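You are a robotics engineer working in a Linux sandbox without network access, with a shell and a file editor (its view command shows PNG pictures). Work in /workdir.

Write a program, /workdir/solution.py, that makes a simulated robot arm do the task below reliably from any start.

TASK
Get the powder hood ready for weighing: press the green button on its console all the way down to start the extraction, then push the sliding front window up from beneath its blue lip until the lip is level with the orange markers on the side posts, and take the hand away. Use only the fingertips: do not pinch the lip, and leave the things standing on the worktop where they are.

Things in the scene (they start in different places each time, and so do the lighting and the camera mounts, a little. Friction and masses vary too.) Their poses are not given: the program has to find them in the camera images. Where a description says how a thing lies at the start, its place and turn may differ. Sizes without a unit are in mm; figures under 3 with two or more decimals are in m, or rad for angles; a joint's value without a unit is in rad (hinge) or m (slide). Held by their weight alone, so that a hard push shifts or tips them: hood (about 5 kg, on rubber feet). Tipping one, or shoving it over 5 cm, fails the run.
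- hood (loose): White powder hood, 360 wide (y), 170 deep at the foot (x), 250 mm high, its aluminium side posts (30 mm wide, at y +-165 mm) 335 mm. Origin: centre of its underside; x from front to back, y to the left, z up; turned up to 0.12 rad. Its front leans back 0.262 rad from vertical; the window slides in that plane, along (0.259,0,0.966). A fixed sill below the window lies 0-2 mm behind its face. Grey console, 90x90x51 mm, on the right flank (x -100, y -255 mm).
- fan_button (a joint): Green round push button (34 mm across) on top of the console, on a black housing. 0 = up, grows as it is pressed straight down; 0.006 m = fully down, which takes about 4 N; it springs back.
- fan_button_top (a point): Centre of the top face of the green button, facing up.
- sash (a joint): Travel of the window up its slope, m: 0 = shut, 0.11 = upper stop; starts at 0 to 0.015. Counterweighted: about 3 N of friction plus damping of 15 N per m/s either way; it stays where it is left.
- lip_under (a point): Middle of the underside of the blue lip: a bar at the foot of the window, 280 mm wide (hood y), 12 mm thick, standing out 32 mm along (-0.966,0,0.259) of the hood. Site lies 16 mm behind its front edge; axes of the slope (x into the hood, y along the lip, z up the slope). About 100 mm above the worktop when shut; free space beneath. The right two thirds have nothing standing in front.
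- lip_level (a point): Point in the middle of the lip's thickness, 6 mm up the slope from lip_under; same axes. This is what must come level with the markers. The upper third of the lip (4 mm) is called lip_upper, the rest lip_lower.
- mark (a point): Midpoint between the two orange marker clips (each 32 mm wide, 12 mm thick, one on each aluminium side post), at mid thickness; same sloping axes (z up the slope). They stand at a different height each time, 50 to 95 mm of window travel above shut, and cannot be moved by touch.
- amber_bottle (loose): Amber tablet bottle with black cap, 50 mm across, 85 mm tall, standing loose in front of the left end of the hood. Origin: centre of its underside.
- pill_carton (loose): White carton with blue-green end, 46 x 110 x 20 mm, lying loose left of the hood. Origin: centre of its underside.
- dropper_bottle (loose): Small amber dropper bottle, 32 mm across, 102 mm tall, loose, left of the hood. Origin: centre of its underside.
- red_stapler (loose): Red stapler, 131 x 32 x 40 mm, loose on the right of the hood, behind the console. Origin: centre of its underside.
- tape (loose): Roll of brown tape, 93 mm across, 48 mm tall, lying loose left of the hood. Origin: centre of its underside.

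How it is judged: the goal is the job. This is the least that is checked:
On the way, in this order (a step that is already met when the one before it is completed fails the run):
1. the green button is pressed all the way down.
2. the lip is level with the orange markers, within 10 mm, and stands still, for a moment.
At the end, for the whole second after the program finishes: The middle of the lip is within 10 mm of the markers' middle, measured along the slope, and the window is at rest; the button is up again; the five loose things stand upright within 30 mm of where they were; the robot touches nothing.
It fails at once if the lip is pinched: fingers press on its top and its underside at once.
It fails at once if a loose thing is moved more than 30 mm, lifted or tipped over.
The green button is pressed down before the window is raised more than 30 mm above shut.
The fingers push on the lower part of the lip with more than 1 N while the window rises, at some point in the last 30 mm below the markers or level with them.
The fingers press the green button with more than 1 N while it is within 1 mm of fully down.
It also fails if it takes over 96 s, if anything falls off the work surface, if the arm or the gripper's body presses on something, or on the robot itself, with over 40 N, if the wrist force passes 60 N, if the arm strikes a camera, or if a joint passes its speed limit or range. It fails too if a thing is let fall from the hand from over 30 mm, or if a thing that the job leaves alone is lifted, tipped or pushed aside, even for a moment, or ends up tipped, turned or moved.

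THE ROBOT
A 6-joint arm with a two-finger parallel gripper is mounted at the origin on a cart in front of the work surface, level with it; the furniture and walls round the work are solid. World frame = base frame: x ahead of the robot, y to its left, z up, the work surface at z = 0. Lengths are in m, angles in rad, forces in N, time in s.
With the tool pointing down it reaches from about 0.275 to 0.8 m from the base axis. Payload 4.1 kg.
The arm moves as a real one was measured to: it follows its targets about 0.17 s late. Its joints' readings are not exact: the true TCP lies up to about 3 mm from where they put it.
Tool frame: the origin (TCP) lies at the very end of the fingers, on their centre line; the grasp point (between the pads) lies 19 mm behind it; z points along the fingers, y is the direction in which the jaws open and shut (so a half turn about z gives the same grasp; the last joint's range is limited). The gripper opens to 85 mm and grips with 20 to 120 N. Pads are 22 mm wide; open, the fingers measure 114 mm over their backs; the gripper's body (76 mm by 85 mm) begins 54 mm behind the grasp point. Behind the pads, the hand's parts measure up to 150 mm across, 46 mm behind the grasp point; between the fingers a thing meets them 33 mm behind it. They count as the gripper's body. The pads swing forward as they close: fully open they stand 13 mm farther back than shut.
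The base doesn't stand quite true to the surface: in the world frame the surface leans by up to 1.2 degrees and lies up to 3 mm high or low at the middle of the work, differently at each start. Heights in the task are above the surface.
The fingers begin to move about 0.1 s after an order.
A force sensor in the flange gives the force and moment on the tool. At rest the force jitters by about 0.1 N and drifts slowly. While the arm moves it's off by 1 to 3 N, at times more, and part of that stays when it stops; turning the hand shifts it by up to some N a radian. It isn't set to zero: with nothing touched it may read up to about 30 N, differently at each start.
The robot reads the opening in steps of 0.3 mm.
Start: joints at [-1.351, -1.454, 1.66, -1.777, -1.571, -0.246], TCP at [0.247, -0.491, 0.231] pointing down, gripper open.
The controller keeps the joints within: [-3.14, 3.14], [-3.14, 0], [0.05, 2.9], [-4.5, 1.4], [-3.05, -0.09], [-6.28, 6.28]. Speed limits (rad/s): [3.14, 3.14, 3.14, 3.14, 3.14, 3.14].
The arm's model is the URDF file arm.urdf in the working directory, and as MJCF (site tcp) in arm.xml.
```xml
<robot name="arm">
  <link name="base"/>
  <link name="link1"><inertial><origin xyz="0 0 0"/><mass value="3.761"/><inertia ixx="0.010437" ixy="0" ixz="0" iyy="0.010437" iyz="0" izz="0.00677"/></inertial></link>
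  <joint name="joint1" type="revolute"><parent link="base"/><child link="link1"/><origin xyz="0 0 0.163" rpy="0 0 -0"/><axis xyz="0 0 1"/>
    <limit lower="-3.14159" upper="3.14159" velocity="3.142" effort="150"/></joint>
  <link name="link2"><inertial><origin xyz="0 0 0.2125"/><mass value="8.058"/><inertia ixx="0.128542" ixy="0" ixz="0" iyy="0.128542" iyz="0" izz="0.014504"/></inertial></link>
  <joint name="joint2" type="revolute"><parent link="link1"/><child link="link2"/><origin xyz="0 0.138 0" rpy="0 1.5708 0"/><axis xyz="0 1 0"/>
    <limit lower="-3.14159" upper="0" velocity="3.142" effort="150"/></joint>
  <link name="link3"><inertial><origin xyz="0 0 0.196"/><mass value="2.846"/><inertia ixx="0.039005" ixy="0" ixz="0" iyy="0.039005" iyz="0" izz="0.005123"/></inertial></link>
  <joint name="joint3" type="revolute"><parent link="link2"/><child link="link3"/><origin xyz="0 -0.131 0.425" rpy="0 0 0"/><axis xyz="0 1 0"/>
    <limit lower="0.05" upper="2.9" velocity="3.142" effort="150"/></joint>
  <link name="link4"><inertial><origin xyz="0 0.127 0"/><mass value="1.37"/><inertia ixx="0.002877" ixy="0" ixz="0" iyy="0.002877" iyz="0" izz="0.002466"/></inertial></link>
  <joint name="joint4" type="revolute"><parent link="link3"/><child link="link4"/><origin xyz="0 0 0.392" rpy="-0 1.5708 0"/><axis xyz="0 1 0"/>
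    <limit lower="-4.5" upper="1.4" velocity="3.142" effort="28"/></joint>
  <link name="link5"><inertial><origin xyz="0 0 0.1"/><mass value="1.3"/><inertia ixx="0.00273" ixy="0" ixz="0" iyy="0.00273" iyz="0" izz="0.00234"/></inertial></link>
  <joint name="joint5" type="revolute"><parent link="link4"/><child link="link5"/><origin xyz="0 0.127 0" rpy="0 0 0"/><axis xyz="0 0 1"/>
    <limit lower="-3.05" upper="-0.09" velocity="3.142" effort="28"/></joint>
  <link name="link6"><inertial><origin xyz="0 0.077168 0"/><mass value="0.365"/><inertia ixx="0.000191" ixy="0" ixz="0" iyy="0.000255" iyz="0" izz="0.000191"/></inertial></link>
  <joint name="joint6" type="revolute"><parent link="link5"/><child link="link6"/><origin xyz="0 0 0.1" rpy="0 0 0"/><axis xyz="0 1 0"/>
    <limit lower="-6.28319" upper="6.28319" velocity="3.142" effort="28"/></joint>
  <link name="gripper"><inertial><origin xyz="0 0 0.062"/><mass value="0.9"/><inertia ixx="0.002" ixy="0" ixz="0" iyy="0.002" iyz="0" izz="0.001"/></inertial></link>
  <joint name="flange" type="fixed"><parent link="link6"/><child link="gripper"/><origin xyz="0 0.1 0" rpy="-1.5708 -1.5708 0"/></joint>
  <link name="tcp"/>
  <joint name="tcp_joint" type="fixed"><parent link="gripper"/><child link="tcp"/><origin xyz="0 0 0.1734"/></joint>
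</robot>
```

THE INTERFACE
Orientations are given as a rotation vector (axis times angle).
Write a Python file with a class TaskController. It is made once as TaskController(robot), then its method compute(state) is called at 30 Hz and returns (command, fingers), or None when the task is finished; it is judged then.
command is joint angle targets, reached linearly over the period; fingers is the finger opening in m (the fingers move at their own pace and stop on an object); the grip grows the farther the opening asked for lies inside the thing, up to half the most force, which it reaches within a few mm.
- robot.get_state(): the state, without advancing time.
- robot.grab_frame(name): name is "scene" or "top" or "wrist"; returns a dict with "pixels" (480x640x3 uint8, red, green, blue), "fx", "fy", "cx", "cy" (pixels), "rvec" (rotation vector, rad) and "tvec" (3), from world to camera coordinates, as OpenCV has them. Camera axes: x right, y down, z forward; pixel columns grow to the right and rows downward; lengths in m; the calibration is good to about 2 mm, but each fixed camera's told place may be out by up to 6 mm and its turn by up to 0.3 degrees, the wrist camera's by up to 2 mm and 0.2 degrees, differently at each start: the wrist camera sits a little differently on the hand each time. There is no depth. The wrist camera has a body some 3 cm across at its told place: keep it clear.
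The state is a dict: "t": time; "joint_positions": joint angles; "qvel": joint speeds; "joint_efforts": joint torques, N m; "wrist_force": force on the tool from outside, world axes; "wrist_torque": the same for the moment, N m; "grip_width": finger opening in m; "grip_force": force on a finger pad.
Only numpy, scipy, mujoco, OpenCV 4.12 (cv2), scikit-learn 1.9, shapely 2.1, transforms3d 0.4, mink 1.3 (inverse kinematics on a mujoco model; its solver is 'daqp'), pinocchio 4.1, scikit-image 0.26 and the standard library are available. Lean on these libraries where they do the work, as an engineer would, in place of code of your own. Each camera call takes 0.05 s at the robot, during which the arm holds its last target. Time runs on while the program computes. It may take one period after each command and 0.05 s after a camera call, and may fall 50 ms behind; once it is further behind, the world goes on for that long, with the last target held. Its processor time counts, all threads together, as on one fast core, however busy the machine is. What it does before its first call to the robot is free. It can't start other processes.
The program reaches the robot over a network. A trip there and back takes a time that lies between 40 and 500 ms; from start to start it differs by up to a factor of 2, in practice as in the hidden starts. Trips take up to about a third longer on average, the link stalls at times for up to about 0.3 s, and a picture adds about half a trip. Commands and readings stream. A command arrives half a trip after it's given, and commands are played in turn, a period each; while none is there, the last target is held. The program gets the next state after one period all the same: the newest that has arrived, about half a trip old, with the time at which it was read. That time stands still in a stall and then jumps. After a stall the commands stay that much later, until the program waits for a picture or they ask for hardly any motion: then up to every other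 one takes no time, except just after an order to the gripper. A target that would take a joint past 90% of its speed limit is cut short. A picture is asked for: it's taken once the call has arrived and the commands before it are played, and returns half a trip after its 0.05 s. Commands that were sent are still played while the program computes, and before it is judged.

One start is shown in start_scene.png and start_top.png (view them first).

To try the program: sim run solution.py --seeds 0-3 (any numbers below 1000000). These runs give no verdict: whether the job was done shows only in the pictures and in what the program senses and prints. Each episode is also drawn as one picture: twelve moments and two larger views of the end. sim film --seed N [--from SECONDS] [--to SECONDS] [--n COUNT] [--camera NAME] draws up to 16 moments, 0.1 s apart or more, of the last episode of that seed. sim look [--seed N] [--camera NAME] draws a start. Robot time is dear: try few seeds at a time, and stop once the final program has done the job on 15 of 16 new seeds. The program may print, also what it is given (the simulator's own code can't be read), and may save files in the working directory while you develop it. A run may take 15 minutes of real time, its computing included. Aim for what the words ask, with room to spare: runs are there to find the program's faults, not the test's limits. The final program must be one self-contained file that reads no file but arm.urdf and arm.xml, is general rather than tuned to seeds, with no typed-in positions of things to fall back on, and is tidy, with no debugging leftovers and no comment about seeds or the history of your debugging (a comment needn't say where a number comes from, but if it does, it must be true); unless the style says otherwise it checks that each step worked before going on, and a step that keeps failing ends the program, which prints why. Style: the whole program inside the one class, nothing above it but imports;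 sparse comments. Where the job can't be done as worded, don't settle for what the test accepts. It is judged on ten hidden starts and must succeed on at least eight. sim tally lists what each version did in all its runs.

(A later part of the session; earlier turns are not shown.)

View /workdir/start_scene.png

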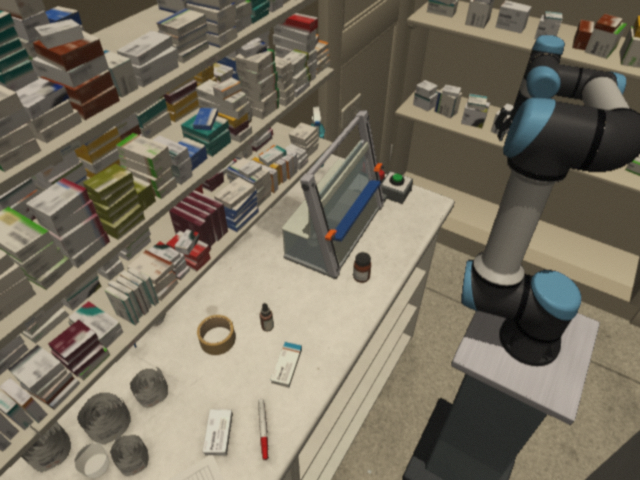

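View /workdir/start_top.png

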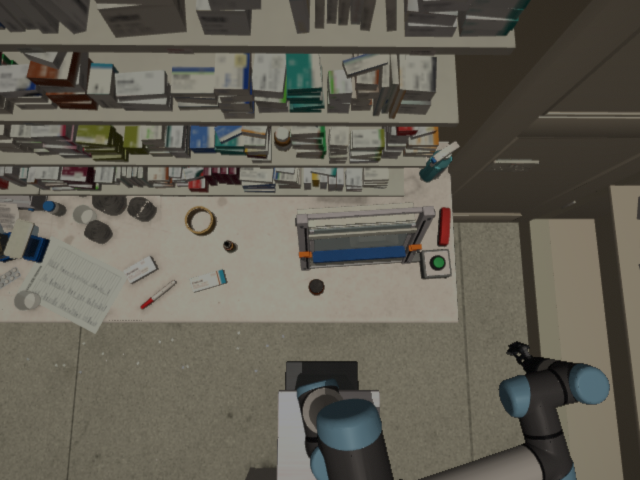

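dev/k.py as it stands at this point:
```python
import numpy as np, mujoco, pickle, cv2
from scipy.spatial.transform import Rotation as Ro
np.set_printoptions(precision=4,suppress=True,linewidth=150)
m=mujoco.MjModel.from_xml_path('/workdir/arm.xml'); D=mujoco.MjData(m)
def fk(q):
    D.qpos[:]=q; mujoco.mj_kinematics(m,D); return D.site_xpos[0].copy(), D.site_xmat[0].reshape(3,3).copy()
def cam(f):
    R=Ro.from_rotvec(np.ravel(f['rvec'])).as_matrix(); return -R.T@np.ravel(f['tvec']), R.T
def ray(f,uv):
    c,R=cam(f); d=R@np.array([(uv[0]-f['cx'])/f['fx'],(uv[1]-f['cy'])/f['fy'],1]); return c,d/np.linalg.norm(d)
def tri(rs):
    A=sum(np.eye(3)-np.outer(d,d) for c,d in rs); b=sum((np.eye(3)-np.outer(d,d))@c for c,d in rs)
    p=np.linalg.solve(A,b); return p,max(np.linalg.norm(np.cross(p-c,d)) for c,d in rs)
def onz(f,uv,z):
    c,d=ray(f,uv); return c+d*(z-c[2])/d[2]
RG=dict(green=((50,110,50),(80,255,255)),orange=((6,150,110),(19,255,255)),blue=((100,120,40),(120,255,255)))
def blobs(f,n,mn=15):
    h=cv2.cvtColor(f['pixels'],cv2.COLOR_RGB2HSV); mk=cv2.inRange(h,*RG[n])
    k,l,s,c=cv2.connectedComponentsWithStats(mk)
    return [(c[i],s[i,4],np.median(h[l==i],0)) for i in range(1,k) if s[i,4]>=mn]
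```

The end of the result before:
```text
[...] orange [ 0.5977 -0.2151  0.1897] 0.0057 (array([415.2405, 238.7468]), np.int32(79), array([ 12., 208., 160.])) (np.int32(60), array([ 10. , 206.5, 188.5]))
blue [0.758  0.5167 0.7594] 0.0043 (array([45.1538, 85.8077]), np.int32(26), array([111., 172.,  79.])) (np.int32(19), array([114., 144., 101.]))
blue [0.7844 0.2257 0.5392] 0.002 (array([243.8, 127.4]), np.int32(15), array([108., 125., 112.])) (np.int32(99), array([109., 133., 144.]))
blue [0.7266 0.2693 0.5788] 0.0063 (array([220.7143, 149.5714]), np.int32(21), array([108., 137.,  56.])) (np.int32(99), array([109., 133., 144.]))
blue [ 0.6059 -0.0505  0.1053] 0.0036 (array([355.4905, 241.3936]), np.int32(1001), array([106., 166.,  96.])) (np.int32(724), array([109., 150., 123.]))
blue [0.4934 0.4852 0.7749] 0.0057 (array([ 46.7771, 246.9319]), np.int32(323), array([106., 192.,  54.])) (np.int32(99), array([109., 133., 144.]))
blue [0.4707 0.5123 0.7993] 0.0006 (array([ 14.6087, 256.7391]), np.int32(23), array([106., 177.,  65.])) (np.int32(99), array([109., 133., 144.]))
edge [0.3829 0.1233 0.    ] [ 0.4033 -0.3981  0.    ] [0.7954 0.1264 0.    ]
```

```bash
cd /workdir/dev; cat >> k.py <<'E'
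from scipy.optimize import least_squares
def ik(p,R,q0):
    def f(q):
        a,B=fk(q); return np.r_[a-p,.3*Ro.from_matrix(B@R.T).as_rotvec()]
    r=least_squares(f,q0,method='lm'); return r.x,np.linalg.norm(r.fun)
def tool(yaw,a,roll=0):
    z=np.array([np.cos(a),0,-np.sin(a)]);x=np.array([np.sin(a),0,np.cos(a)])
    return Ro.from_rotvec([0,0,yaw]).as_matrix()@np.c_[x,np.cross(z,x),z]@Ro.from_rotvec([0,0,roll]).as_matrix()
E
python -c "
from k import *
for a in (15,22,28,35):
  for x,y,yaw,z in ((.52,0,-.12,.07),(.52,-.12,.12,.07),(.47,0,-.12,.1),(.47,0,.12,.1),(.47,-.12,.12,.1),(.47,0,-.12,.22),(.64,-.06,0,.07)):
    q,e=ik(np.array([x,y,z]),tool(yaw,np.radians(a)),[-.5,-1.2,2.3,-3.7,-1.3,0]); fk(q)
    print(a,x,y,yaw,z,q,round(e,4),'w1',D.xpos[4],'w2',D.xpos[5])
"
```

```text
15 0.52 0 -0.12 0.07 [-0.42   -0.6059  2.58   -4.8423 -1.2813 -0.0799] 0.0 w1 [ 0.1814 -0.0733  0.0445] w2 [0.2332 0.0426 0.0445]
15 0.52 -0.12 0.12 0.07 [-0.9962 -0.6795  2.5488 -4.4631 -0.52   -0.487 ] 0.0 w1 [ 0.1229 -0.1769  0.0554] w2 [ 0.2295 -0.1079  0.0554]
15 0.47 0 -0.12 0.1 [-0.5402 -0.5912  2.755  -5.0199 -1.1657 -0.1151] 0.0 w1 [ 0.1183 -0.0628  0.0748] w2 [0.1837 0.0461 0.0748]
15 0.47 0 0.12 0.1 [-0.8422 -0.5652  2.7929 -4.931  -0.6559 -0.3556] 0.0 w1 [ 0.0848 -0.0845  0.0802] w2 [0.1796 0.     0.0802]
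15 0.47 -0.12 0.12 0.1 [-1.1782 -0.7735  2.7509 -4.336  -0.3757 -0.7469] 0.0 w1 [ 0.0635 -0.135   0.0999] w2 [ 0.1808 -0.0864  0.0999]
15 0.47 0 -0.12 0.22 [-0.5402 -1.4009  2.813  -4.2682 -1.1657 -0.1151] 0.0 w1 [ 0.1183 -0.0628  0.1948] w2 [0.1837 0.0461 0.1948]
15 0.64 -0.06 0 0.07 [-0.518  -0.7012  2.2666 -4.4078 -1.0721 -0.1464] 0.0 w1 [ 0.2874 -0.1557  0.0452] w2 [ 0.3503 -0.0454  0.0452]
22 0.52 0 -0.12 0.07 [-0.4066 -0.76    2.6217 -4.6046 -1.3056 -0.11  ] 0.0 w1 [ 0.1824 -0.0709  0.0803] w2 [0.2327 0.0457 0.0803]
22 0.52 -0.12 0.12 0.07 [-0.9615 -0.8509  2.5974 -4.1781 -0.6122 -0.6131] 0.0 w1 [ 0.1269 -0.1696  0.0966] w2 [ 0.231  -0.0969  0.0966]
22 0.47 0 -0.12 0.1 [-0.5153 -0.8017  2.7948 -4.7221 -1.2057 -0.1551] 0.0 w1 [ 0.1208 -0.0604  0.1108] w2 [0.1834 0.0501 0.1108]
22 0.47 0 0.12 0.1 [-0.7915 -0.8089  2.8379 -4.5876 -0.7482 -0.4503] 0.0 w1 [ 0.0893 -0.0804  0.1189] w2 [0.1796 0.0088 0.1189]
22 0.47 -0.12 0.12 0.1 [-1.133  -1.0283  2.7781 -3.9789 -0.4933 -0.8502] 0.0 w1 [ 0.0698 -0.1325  0.1412] w2 [ 0.1848 -0.0787  0.1412]
22 0.47 0 -0.12 0.22 [-0.5153 -1.6384  2.7786 -3.8691 -1.2057 -0.1551] 0.0 w1 [ 0.1208 -0.0604  0.2308] w2 [0.1834 0.0501 0.2308]
22 0.64 -0.06 0 0.07 [-0.5037 -0.8145  2.2986 -4.1935 -1.1068 -0.2036] 0.0 w1 [ 0.2885 -0.151   0.0816] w2 [ 0.3498 -0.0398  0.0816]
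28 0.52 0 -0.12 0.07 [-0.3928 -0.9074  2.6373 -4.3671 -1.3306 -0.1306] 0.0 w1 [ 0.1871 -0.0699  0.1108] w2 [0.2357 0.0474 0.1108]
28 0.52 -0.12 0.12 0.07 [-0.9241 -1.0035  2.6082 -3.9329 -0.7024 -0.6792] 0.0 w1 [ 0.1352 -0.1674  0.1297] w2 [ 0.2366 -0.0909  0.1297]
28 0.47 0 -0.12 0.1 [-0.4905 -1.0171  2.8025 -4.4085 -1.2454 -0.1804] 0.0 w1 [ 0.1268 -0.0598  0.1415] w2 [0.1866 0.0522 0.1415]
28 0.47 0 0.12 0.1 [-0.7401 -1.0643  2.8401 -4.2335 -0.8376 -0.4994] 0.0 w1 [ 0.098  -0.0801  0.1508] w2 [0.1837 0.0137 0.1508]
28 0.47 -0.12 0.12 0.1 [-1.0843 -1.2341  2.7641 -3.6938 -0.6018 -0.8854] 0.0 w1 [ 0.0793 -0.135   0.1725] w2 [ 0.1916 -0.0756  0.1725]
28 0.47 0 -0.12 0.22 [-0.4905 -1.7868  2.7271 -3.5635 -1.2454 -0.1804] 0.0 w1 [ 0.1268 -0.0598  0.2615] w2 [0.1866 0.0522 0.2615]
28 0.64 -0.06 0 0.07 [-0.4883 -0.9108  2.3072 -3.9961 -1.1437 -0.2444] 0.0 w1 [ 0.2935 -0.148   0.1127] w2 [ 0.353  -0.0358  0.1127]
35 0.52 0 -0.12 0.07 [-0.3751 -1.0794  2.6299 -4.0656 -1.3626 -0.1485] 0.0 w1 [ 0.1966 -0.0699  0.1458] w2 [0.2431 0.0483 0.1458]
35 0.52 -0.12 0.12 0.07 [-0.8738 -1.1637  2.5899 -3.6588 -0.8141 -0.7224] 0.0 w1 [ 0.1496 -0.1678  0.1654] w2 [ 0.247  -0.0863  0.1654]
35 0.47 0 -0.12 0.1 [-0.4601 -1.2624  2.7787 -4.019  -1.294  -0.2003] 0.0 w1 [ 0.1378 -0.0605  0.1765] w2 [0.1942 0.0533 0.1765]
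35 0.47 0 0.12 0.1 [-0.6758 -1.3339  2.8037 -3.8256 -0.9456 -0.5298] 0.0 w1 [ 0.113  -0.0816  0.1861] w2 [0.1925 0.0174 0.1861]
35 0.47 -0.12 0.12 0.1 [-1.0192 -1.42    2.7193 -3.4086 -0.7317 -0.8943] 0.0 w1 [ 0.0945 -0.1402  0.2055] w2 [ 0.2027 -0.0737  0.2055]
35 0.47 0 -0.12 0.22 [-0.4601 -1.8917  2.6507 -3.2617 -1.294  -0.2003] 0.0 w1 [ 0.1378 -0.0605  0.2965] w2 [0.1942 0.0533 0.2965]
35 0.64 -0.06 0 0.07 [-0.4677 -1.0139  2.2948 -3.7573 -1.1926 -0.282 ] 0.0 w1 [ 0.3037 -0.1455  0.1481] w2 [ 0.361  -0.0322  0.1481]
```

```bash
cd /workdir/dev; cat >> k.py <<'E'
# approximate UR5e capsules: (body, a, b, radius)
CAP=[(0,(0,0,0),(0,0,.1),.076),(1,(0,0,-.1),(0,0,.02),.06),(2,(0,-.1,0),(0,.02,0),.06),(2,(0,0,0),(0,0,.4),.05),
(3,(0,.02,0),(0,.14,0),.055),(3,(0,0,.01),(0,0,.39),.04),(4,(0,-.02,0),(0,.12,0),.042),(5,(0,0,-.02),(0,0,.1),.042),(5,(0,-.02,.1),(0,.06,.1),.042),(7,(0,0,0),(0,0,.08),.045),(7,(.07,.018,.03),(.07,.018,.031),.02)]
def caps(q):
    fk(q); t=np.linspace(0,1,25)[:,None]
    return [(D.xpos[b]+(np.array(a)*(1-t)+np.array(c)*t)@D.xmat[b].reshape(3,3).T,r) for b,a,c,r in CAP]
def clear(q):
    C=caps(q); out=[]
    for i,j in [(i,j) for i in range(4) for j in range(6,11)]+[(5,9),(5,10)]:
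        out.append((round(np.linalg.norm(C[i][0][:,None]-C[j][0],axis=2).min()-C[i][1]-C[j][1],3),i,j))
    return min(out)
E
python -c "
from k import *
for a in (28,33,38):
 for dy in (0,-.25,-.4):
  w=[];
  for y in (0.0,-.07,-.14):
   for yaw in (-.12,.12):
    for x,z in ((.5,.07),(.5,.2),(.55,.07)):
     q,e=ik(np.array([x,y,z]),tool(yaw+dy,np.radians(a)),[-.5,-1.2,2.3,-3.7,-1.3,0]); w.append((clear(q)[0],q[2],q[3],q[4],min(c[:,2].min()-r for c,r in caps(q)[4:])))
  w=np.array(w); print(a,dy,w.min(0),w.max(0))
"
```

```text
28 0 [ 0.041   2.5018 -4.4428 -1.3667  0.051 ] [ 0.138   2.7259 -3.1918 -0.6385  0.1988]
28 -0.25 [ 0.042   2.4832 -4.4427 -1.7672  0.0504] [ 0.114   2.7025 -3.5601 -0.9173  0.1896]
28 -0.4 [ 0.048   2.4247 -4.4226 -1.9894  0.0504] [ 0.107   2.6759 -3.6704 -1.1421  0.1836]
33 0 [ 0.06    2.4934 -4.2137 -1.385   0.0759] [ 0.137   2.7199 -3.0206 -0.7245  0.2059]
33 -0.25 [ 0.064   2.4847 -4.2145 -1.7502  0.0759] [ 0.134   2.6984 -3.3491 -0.9792  0.2059]
33 -0.4 [ 0.07    2.4301 -4.1995 -1.9541  0.0759] [ 0.123   2.6743 -3.4628 -1.1829  0.2059]
38 0 [ 0.067   2.4714 -3.9788 -1.404   0.0825] [ 0.141   2.6973 -2.8765 -0.8116  0.2125]
38 -0.25 [ 0.075   2.4744 -3.9803 -1.7324  0.0825] [ 0.132   2.6787 -3.1622 -1.0426  0.2125]
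38 -0.4 [ 0.081   2.424  -3.9707 -1.9168  0.0825] [ 0.122   2.6582 -3.2677 -1.2248  0.2125]
```

```bash
cd /workdir/dev; cat > views.py <<'E'
import numpy as np, pickle, os, sys, cv2, mujoco
from scipy.spatial.transform import Rotation as Ro
from scipy.optimize import least_squares
class TaskController:
    RG=dict(green=((50,110,50),(74,255,255)),orange=((6,150,110),(19,255,255)))
    def __init__(s, robot):
        s.m=mujoco.MjModel.from_xml_path('arm.xml'); s.D=mujoco.MjData(s.m)
        s.r=robot; s.g=s.run(); s.log=[]; s.fr=[]; s.grip=0.
    def fk(s,q):
        s.D.qpos[:]=q; mujoco.mj_kinematics(s.m,s.D); return s.D.site_xpos[0].copy(), s.D.site_xmat[0].reshape(3,3).copy()
    def ik(s,p,R,q0):
        def f(q):
            a,B=s.fk(q); return np.r_[a-p,.3*Ro.from_matrix(B@R.T).as_rotvec()]
        return least_squares(f,q0,method='lm').x
    def tool(s,yaw,a):
        z=np.array([np.cos(a),0,-np.sin(a)]);x=np.array([np.sin(a),0,np.cos(a)])
        return Ro.from_rotvec([0,0,yaw]).as_matrix()@np.c_[x,np.cross(z,x),z]
    def cands(s,fs,n):
        out=[]
        for f in fs:
            k,l,st,c=cv2.connectedComponentsWithStats(cv2.inRange(cv2.cvtColor(f['pixels'],cv2.COLOR_RGB2HSV),*s.RG[n]))
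            R=Ro.from_rotvec(f['rvec']).as_matrix().T; o=-R@f['tvec']; L=[]
            for i in range(1,k):
                if st[i,4]>25:
                    d=R@[(c[i,0]-f['cx'])/f['fx'],(c[i,1]-f['cy'])/f['fy'],1]; L.append((o,d/np.linalg.norm(d)))
            out.append(L)
        P=[]
        for a in out[0]:
            for b in out[1]:
                A=[np.eye(3)-np.outer(d,d) for o,d in (a,b)]; p=np.linalg.solve(A[0]+A[1],A[0]@a[0]+A[1]@b[0])
                if np.linalg.norm(A[0]@(p-a[0]))<.012 and 0<p[2]<.26: P.append(p)
        return P
    def go(s,p,R):
        q1=s.ik(p,R,s.q); q0=s.q; n=int(30*max(1,np.abs(q1-q0).max()/.6))
        for i in range(1,n+1):
            u=i/n; s.q=q0+(q1-q0)*u*u*(3-2*u); yield
        for i in range(15): yield
        f=s.r.grab_frame('wrist'); f['q']=s.q; s.fr.append(f); yield
    def run(s):
        s.q=np.array(s.st['joint_positions'])
        fs=[s.r.grab_frame(n) for n in('top','scene')]; s.fr+=fs
        b=s.cands(fs,'green')[0]; r,l=sorted(s.cands(fs,'orange'),key=lambda p:p[1]); print(b,l,r)
        yaw=np.arctan2(r[0]-l[0],l[1]-r[1]); H=Ro.from_rotvec([0,0,yaw]).as_matrix(); m=(l+r)/2
        yield from s.go(b+[-.06,0,.2],s.tool(yaw,1.4))
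        yield from s.go(b+[0,0,.06],s.tool(yaw-1.2,np.pi/2))
        yield from s.go(b+[-.06,0,.2],s.tool(yaw,1.4))
        yield from s.go(m+H@[-.14,0,.07],s.tool(yaw,.85))
        yield from s.go(m+H@[-.11,-.06,.02],s.tool(yaw,.55))
        yield from s.go(m+H@[-.07,-.07,-.06],s.tool(yaw,.55))
        yield from s.go(m+H@[-.07,-.12,-.02],s.tool(yaw,.55))
        yield from s.go(m+H@[-.07,-.2,-.02],s.tool(yaw+.2,.55))
    def compute(s, st):
        s.st=st
        try: next(s.g)
        except StopIteration:
            n=len([f for f in os.listdir('/workdir/dev') if f.startswith('v_')])
            pickle.dump((s.fr,s.log),open(f'/workdir/dev/v_{n}.pkl','wb')); return None
        s.log.append((st,s.q)); return s.q,s.grip
E
cd ..; sim run dev/views.py --seeds 0; cd dev; python -c "
from k import *
fr,log=pickle.load(open('v_0.pkl','rb'))
I=[f['pixels'] for f in fr[2:]]
cv2.imwrite('z.png',np.vstack([np.hstack(I[i:i+2]) for i in (0,2,4,6)])[:,:,::-1])
"
```

View /workdir/dev/z.png

```text
seed 0: ran (24.31 s)
  peaks (forces smoothed over 0.04 s; joint_speed as a share of its limit): {'wrist_N': 1.52, 'joint_speed': 0.28}
  printed:
    [ 0.53868452 -0.30161033  0.05337185] [0.63798869 0.10958176 0.19218768] [ 0.59784586 -0.21514669  0.18934878]
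seed 0 drawn, picture: /workdir/pics/film_4_0.png
1 run
```

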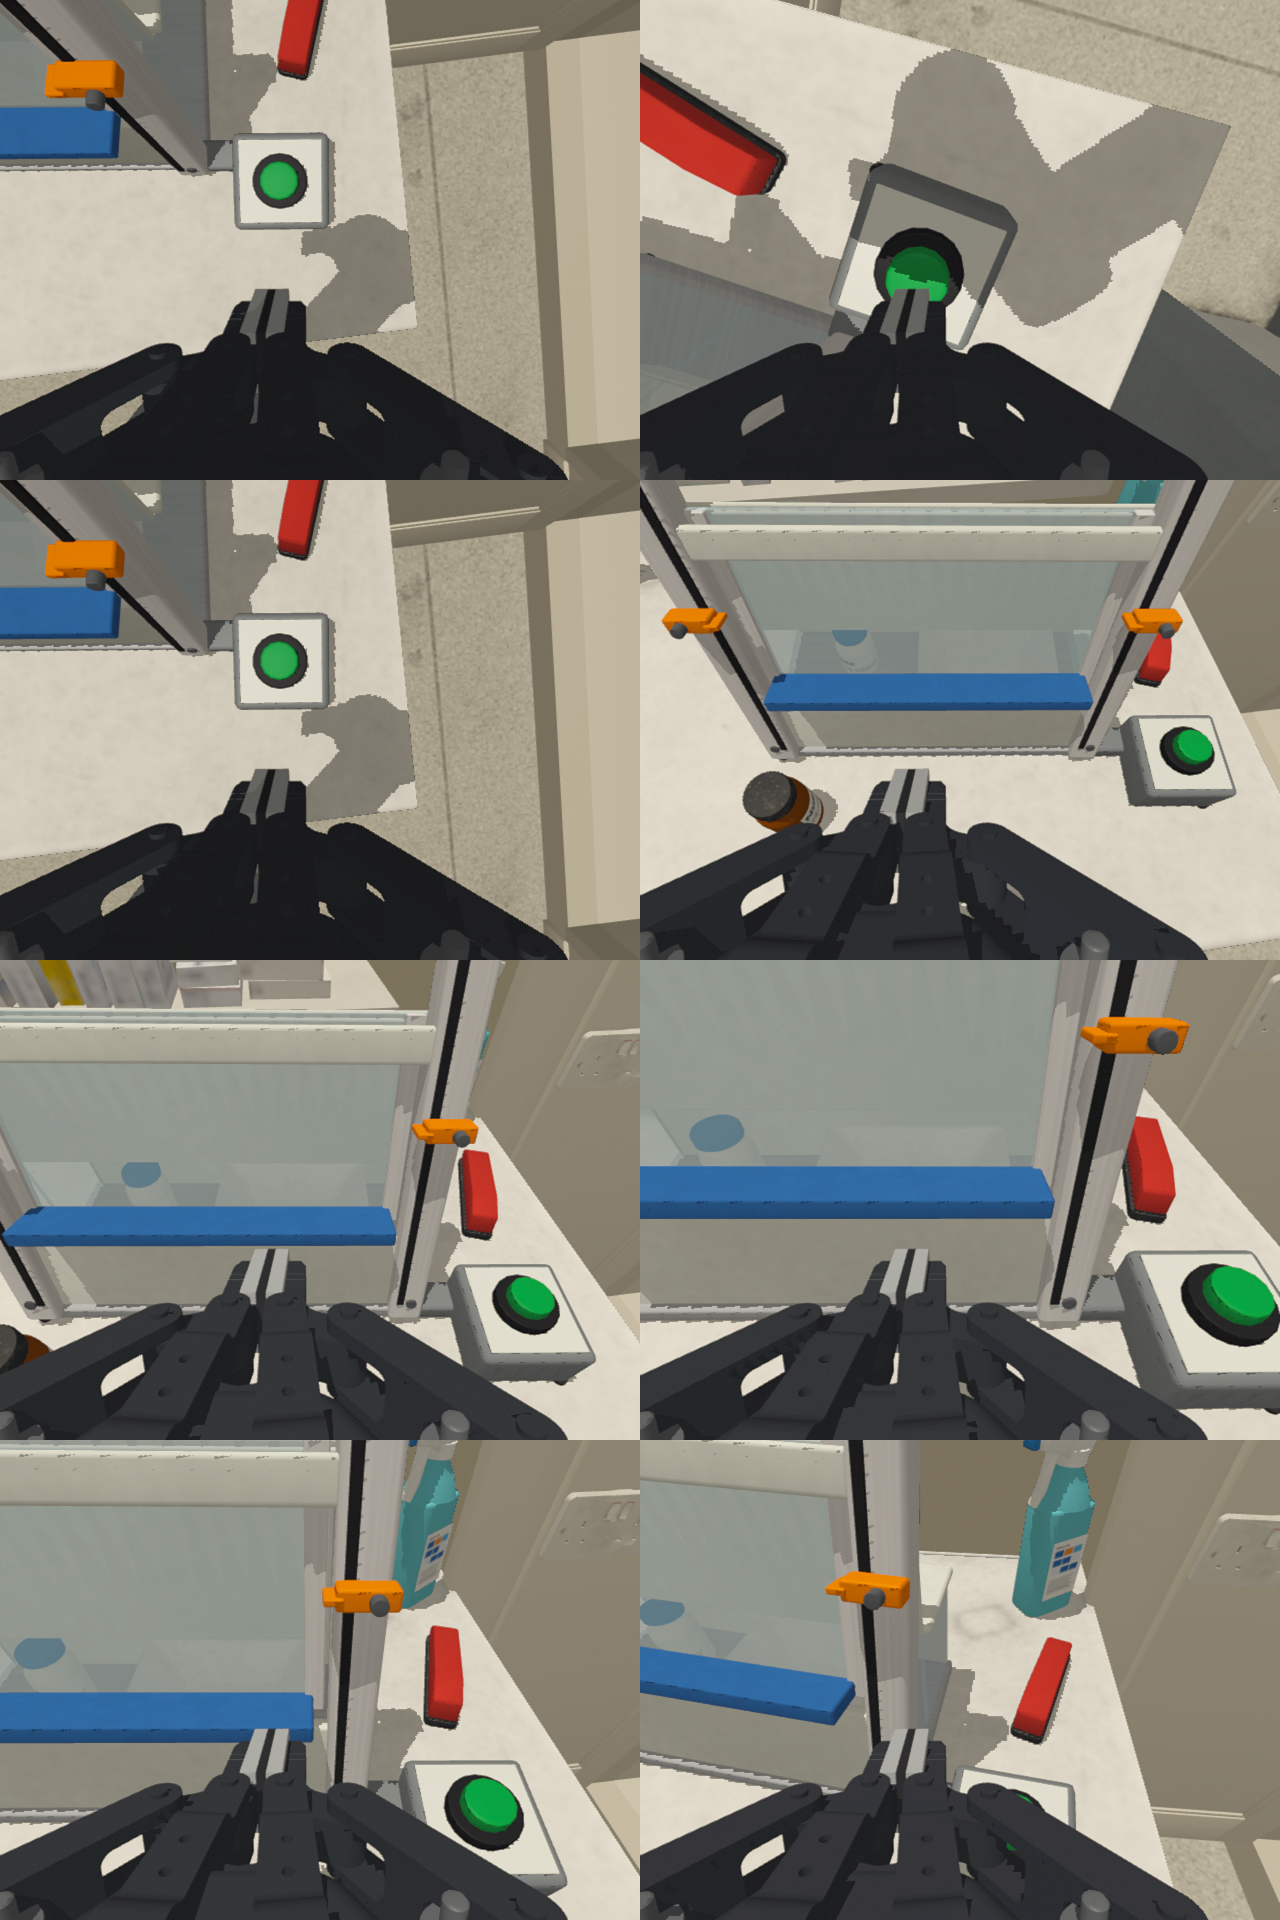

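```bash
cd /workdir/dev; cat > fit0.py <<'E'
from k import *
import itertools, shapely
fr,log=pickle.load(open('v_0.pkl','rb')); W=[fr[i] for i in (2,5,6,7,8,9)]
RG=dict(green=((55,140,40),(78,255,255)),orange=((8,170,90),(22,255,255)),blue=((100,150,40),(118,255,255)))
def proj(f,P):
    c=Ro.from_rotvec(f['rvec']).apply(P)+f['tvec']; return c[:,:2]/c[:,2:]*[f['fx'],f['fy']]+[f['cx'],f['cy']]
def box(a,b): return np.array(list(itertools.product(*zip(a,b))))
names='x y z yaw lipz lipd lipw lipt mf mb my0 my1 mt pf pb py pt bx by bz br bh'.split()
x0=np.array([.635,-.053,.185,-.12,-.08,.032,.14,.006,-.03,-.015,.149,.181,.006,-.028,-.018,.141,.003,-.065,-.255,-.125,.017,.008])
def model(x):
    g=dict(zip(names,x)); H=Ro.from_rotvec([0,0,g['yaw']]); S=H*Ro.from_rotvec([0,.262,0]); o=x[:3]
    out=[('blue',[o+S.apply(box((-g['lipd'],-g['lipw'],g['lipz']-g['lipt']),(0,g['lipw'],g['lipz']+g['lipt'])))])]
    for s in(1,-1): out.append(('orange',[o+S.apply(box((g['mf'],s*g['my0'],-g['mt']),(g['mb'],s*g['my1'],g['mt']))),o+S.apply(box((g['pf'],s*g['py'],-g['pt']),(g['pb'],s*.155,g['pt'])))]))
    t=np.linspace(0,2*np.pi,24,endpoint=False)
    out.append(('green',[o+H.apply(np.array([[g['bx']+g['br']*np.cos(a),g['by']+g['br']*np.sin(a),g['bz']-h] for a in t for h in(0,g['bh'])]))]))
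    return out
def poly(f,parts): return shapely.union_all([shapely.convex_hull(shapely.multipoints(proj(f,P))) for P in parts])
from skimage.measure import find_contours
def edges(x):
    E=[]
    for i,f in enumerate(W):
        h=cv2.cvtColor(f['pixels'],cv2.COLOR_RGB2HSV)
        for j,(c,parts) in enumerate(model(x)):
            mk=cv2.inRange(h,*RG[c]); k,l,st,ce=cv2.connectedComponentsWithStats(mk)
            pg=poly(f,parts).buffer(15)
            ok=[n for n in range(1,k) if st[n,4]>150 and pg.contains(shapely.Point(ce[n]))]
            if not ok: continue
            from scipy.ndimage import binary_fill_holes
            C=max(find_contours(binary_fill_holes(l==max(ok,key=lambda n:st[n,4])).astype(float),.5),key=len)[:,::-1]
            E.append((i,j,C[::max(1,len(C)//80)]))
    return E
E=edges(x0)
def res(x):
    M=model(x); r=[]
    for i,j,C in E:
        pg=poly(W[i],M[j][1]); r.append(shapely.distance(pg.boundary,shapely.points(C))*np.where(shapely.contains_xy(pg,*C.T),-1,1))
    return np.r_[np.concatenate(r),(x-x0)*30]
r=least_squares(res,x0,loss='soft_l1',f_scale=1,x_scale=.01); r=least_squares(res,r.x,loss='cauchy',f_scale=.7,x_scale=.01)
print({n:round(float(v),4) for n,v in zip(names,r.x)},np.median(abs(r.fun)))
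T=[]
for i,j,C in E:
    im=cv2.resize(W[i]['pixels'],None,fx=3,fy=3,interpolation=cv2.INTER_NEAREST)
    for P in model(r.x)[j][1]: cv2.polylines(im,[(cv2.convexHull(proj(W[i],P).astype('f4'))*3+1).round().astype('i4')],True,(255,0,255),1)
    c=(C[C[:,0].argmax()]*3-[140,0]).astype(int); T.append(cv2.getRectSubPix(im,(360,240),(float(c[0]),float(c[1]))))
while len(T)%4:T.append(T[0]*0)
cv2.imwrite('z.png',np.vstack([np.hstack(T[i:i+4]) for i in range(0,len(T),4)])[:,:,::-1])
E
python fit0.py
```

View /workdir/dev/z.png

```text
{'x': 0.6374, 'y': -0.0512, 'z': 0.1895, 'yaw': -0.1226, 'lipz': -0.0774, 'lipd': 0.0344, 'lipw': 0.1395, 'lipt': 0.0051, 'mf': -0.028, 'mb': -0.0138, 'my0': 0.1526, 'my1': 0.1831, 'mt': 0.0054, 'pf': -0.0311, 'pb': -0.0131, 'py': 0.1462, 'pt': 0.0015, 'bx': -0.069, 'by': -0.2551, 'bz': -0.1198, 'br': 0.0169, 'bh': 0.0071} 0.27307992791074714
```

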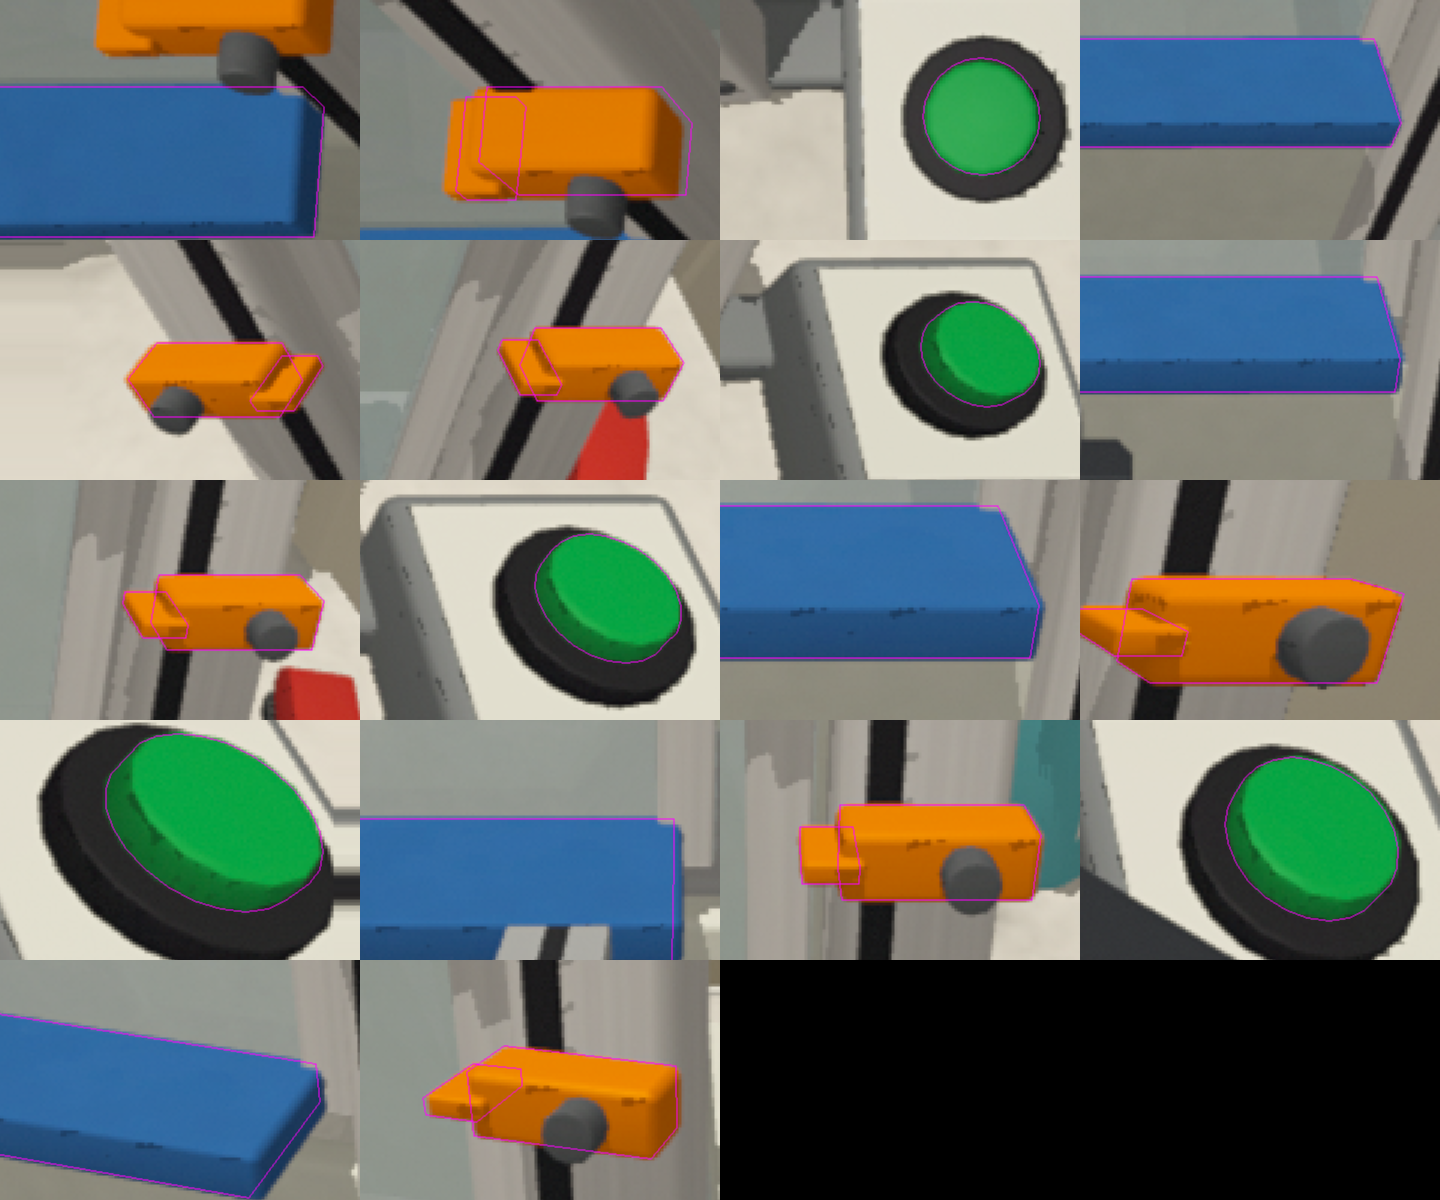

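```bash
cd /workdir/dev; python - <<'E'
s=open('fit0.py').read()
s=s.replace("br bh'","br bh rx ry c0 c1 c2 c3 c4 c5'").replace(".017,.008])",".017,.008,0,0,0,0,0,0,0,0])")
s=s.replace("H=Ro.from_rotvec([0,0,g['yaw']]);","global CM; CM=x[-6:]; H=Ro.from_rotvec([g['rx'],g['ry'],0])*Ro.from_rotvec([0,0,g['yaw']]);")
s=s.replace("+f['tvec']; return","+f['tvec']; c=c+np.cross(CM[:3],c)+CM[3:]; return").replace("(x-x0)*30]","(x-x0)*30,x[-6:]*1000]")
open('fit1.py','w').write(s)
E
python fit1.py; python -c "
from k import *
fr,log=pickle.load(open('v_0.pkl','rb'))
for st,q in log[::10]: print(round(st['t'],2),1000*(fk(st['joint_positions'])[0]-fk(q)[0]),st['wrist_force'],st['grip_width'],round(st['grip_force'],1))
"; python -c "import matplotlib"
```

```text
{'x': 0.6398, 'y': -0.0524, 'z': 0.1928, 'yaw': -0.1195, 'lipz': -0.0785, 'lipd': 0.0339, 'lipw': 0.1394, 'lipt': 0.0053, 'mf': -0.0286, 'mb': -0.0143, 'my0': 0.1512, 'my1': 0.1816, 'mt': 0.0054, 'pf': -0.0312, 'pb': -0.014, 'py': 0.1448, 'pt': 0.0016, 'bx': -0.0704, 'by': -0.2551, 'bz': -0.1197, 'br': 0.0169, 'bh': 0.0076, 'rx': 0.0046, 'ry': -0.0099, 'c0': -0.0016, 'c1': -0.0039, 'c2': -0.0018, 'c3': 0.0014, 'c4': 0.0031, 'c5': -0.0} 0.23060442068416057
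0.0 [-0.8944 -0.3911 -0.0619] [  6.1676  11.844  -19.8381] 0.085544 0.0
1.6 [-80.5094 -43.4716  -6.0325] [  6.0983  12.0682 -20.1418] 0.085544 0.0
1.93 [-186.9743 -136.4069  -16.5549] [  5.4875  11.3982 -19.7273] 0.075429 0.0
2.26 [-155.489  -149.1987  -16.4386] [  3.3936  12.0339 -18.9182] 0.026876999999999998 0.0
2.59 [-48.034  -59.3988  -6.1278] [ -2.3816  10.1484 -20.7037] 0.0 0.0
3.69 [-1.0938  0.2754  2.1102] [ -3.3002   8.4672 -21.6435] 0.0 0.0
4.02 [-8.7329  2.062  17.0302] [ -3.6442   8.507  -21.6551] 0.0 0.0
4.35 [-19.7829   3.5987  40.071 ] [ -3.5247   8.3523 -21.6208] 0.0 0.0
4.69 [-26.24     2.3763  56.7992] [ -2.9285   9.0071 -20.1237] 0.0 0.0
5.01 [-27.3441  -0.6095  64.3259] [  0.4741  10.4565 -20.1132] 0.0 0.0
5.35 [-22.1914  -3.259   57.4061] [  2.6044  12.0884 -18.6013] 0.0 0.0
5.7 [-12.8893  -3.2719  36.0536] [  5.1891  11.6454 -19.0136] 0.0 0.0
6.03 [-4.1384 -1.3079 12.0008] [  7.5346  11.6658 -19.4348] 0.0 0.0
7.12 [ 0.3029  0.0746 -0.875 ] [  8.0399  11.0517 -19.5201] 0.0 0.0
7.46 [  5.2004   1.6171 -15.1322] [  7.93    11.3896 -19.2807] 0.0 0.0
7.8 [ 14.3875   3.4339 -39.8478] [  8.6136  11.9382 -20.0476] 0.0 0.0
8.13 [ 22.5261   2.8582 -57.3931] [  6.9361  11.3641 -20.7066] 0.0 0.0
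8.45 [ 27.2568   0.085  -63.3912] [  4.1158  11.9994 -19.821 ] 0.0 0.0
8.79 [ 25.8594  -2.9016 -55.1848] [  3.5354  11.9992 -20.6428] 0.0 0.0
9.12 [ 18.5574  -3.5913 -37.2016] [  0.0345  10.8755 -19.9236] 0.0 0.0
9.45 [  7.539   -1.8737 -14.5983] [ -2.0167   9.8964 -20.6297] 0.0 0.0
10.57 [-0.1861 -0.5251 -0.0401] [ -3.2775   8.4504 -21.5606] 0.0 0.0
10.9 [-14.772  -53.9232  -3.1958] [ -3.0342   8.8162 -21.2827] 0.0 0.0
11.22 [ -20.9737 -155.6415   -7.1969] [ -3.2487   7.8996 -21.514 ] 0.0 0.0
11.57 [   8.8771 -192.0323   -4.5788] [ -3.4838   8.0508 -22.644 ] 0.0 0.0
11.89 [  21.7141 -112.4      -0.1776] [ -1.2693   6.3543 -25.3007] 0.0 0.0
12.22 [  7.5632 -24.7772   0.4657] [ -1.3463   8.7362 -24.3211] 0.0 0.0
13.31 [-7.7835  9.1513  7.6492] [ -0.3109   8.352  -25.2984] 0.0 0.0
13.65 [-22.4981  34.6103  28.0862] [ -0.5099   8.5189 -25.3602] 0.0 0.0
13.99 [-17.1842  46.8351  37.0323] [ -1.5603   9.1467 -23.6837] 0.0 0.0
14.33 [-0.1856 29.3408 22.5446] [  0.2556   8.902  -25.0691] 0.0 0.0
14.66 [2.8278 8.4622 6.2976] [  0.3882   8.4697 -26.6189] 0.0 0.0
15.78 [-2.3097  1.2787  3.2231] [  1.1964   8.4708 -26.6245] 0.0 0.0
16.1 [-19.846    9.7262  32.7345] [  1.7108   8.5253 -26.1106] 0.0 0.0
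16.4 [-33.4032  13.3477  67.6922] [  0.1012   7.98   -25.9247] 0.0 0.0
16.77 [-19.5645   5.4378  49.1598] [  0.7312   8.1487 -26.4832] 0.0 0.0
17.1 [-4.7499  0.7043 14.5173] [  2.0491   8.468  -25.9798] 0.0 0.0
18.2 [ 0.2019  8.9895 -6.4619] [  1.0121   8.0175 -26.7406] 0.0 0.0
18.54 [  2.6337  32.6066 -25.0449] [  0.97     8.0102 -26.6112] 0.0 0.0
18.87 [  5.7507  39.9293 -32.9809] [  1.2291   9.456  -27.4811] 0.0 0.0
19.2 [  3.645   17.9129 -15.7617] [  0.8038   8.3812 -26.1979] 0.0 0.0
20.29 [-0.045   0.9552  0.3114] [  1.5934   8.7236 -26.7633] 0.0 0.0
20.62 [ 0.3618 26.9523  5.5484] [  1.4871   9.0982 -26.8016] 0.0 0.0
20.95 [ 6.3254 62.6466  2.8168] [  0.9191   8.9881 -26.5724] 0.0 0.0
21.29 [ 9.5078 53.1431 -5.5183] [  0.7098   9.7799 -27.0643] 0.0 0.0
21.62 [ 4.0432 16.6924 -3.9087] [  0.5924   7.9609 -26.7962] 0.0 0.0
Traceback (most recent call last):
  File "<string>", line 1, in <module>
    import matplotlib
ModuleNotFoundError: No module named 'matplotlib'
```

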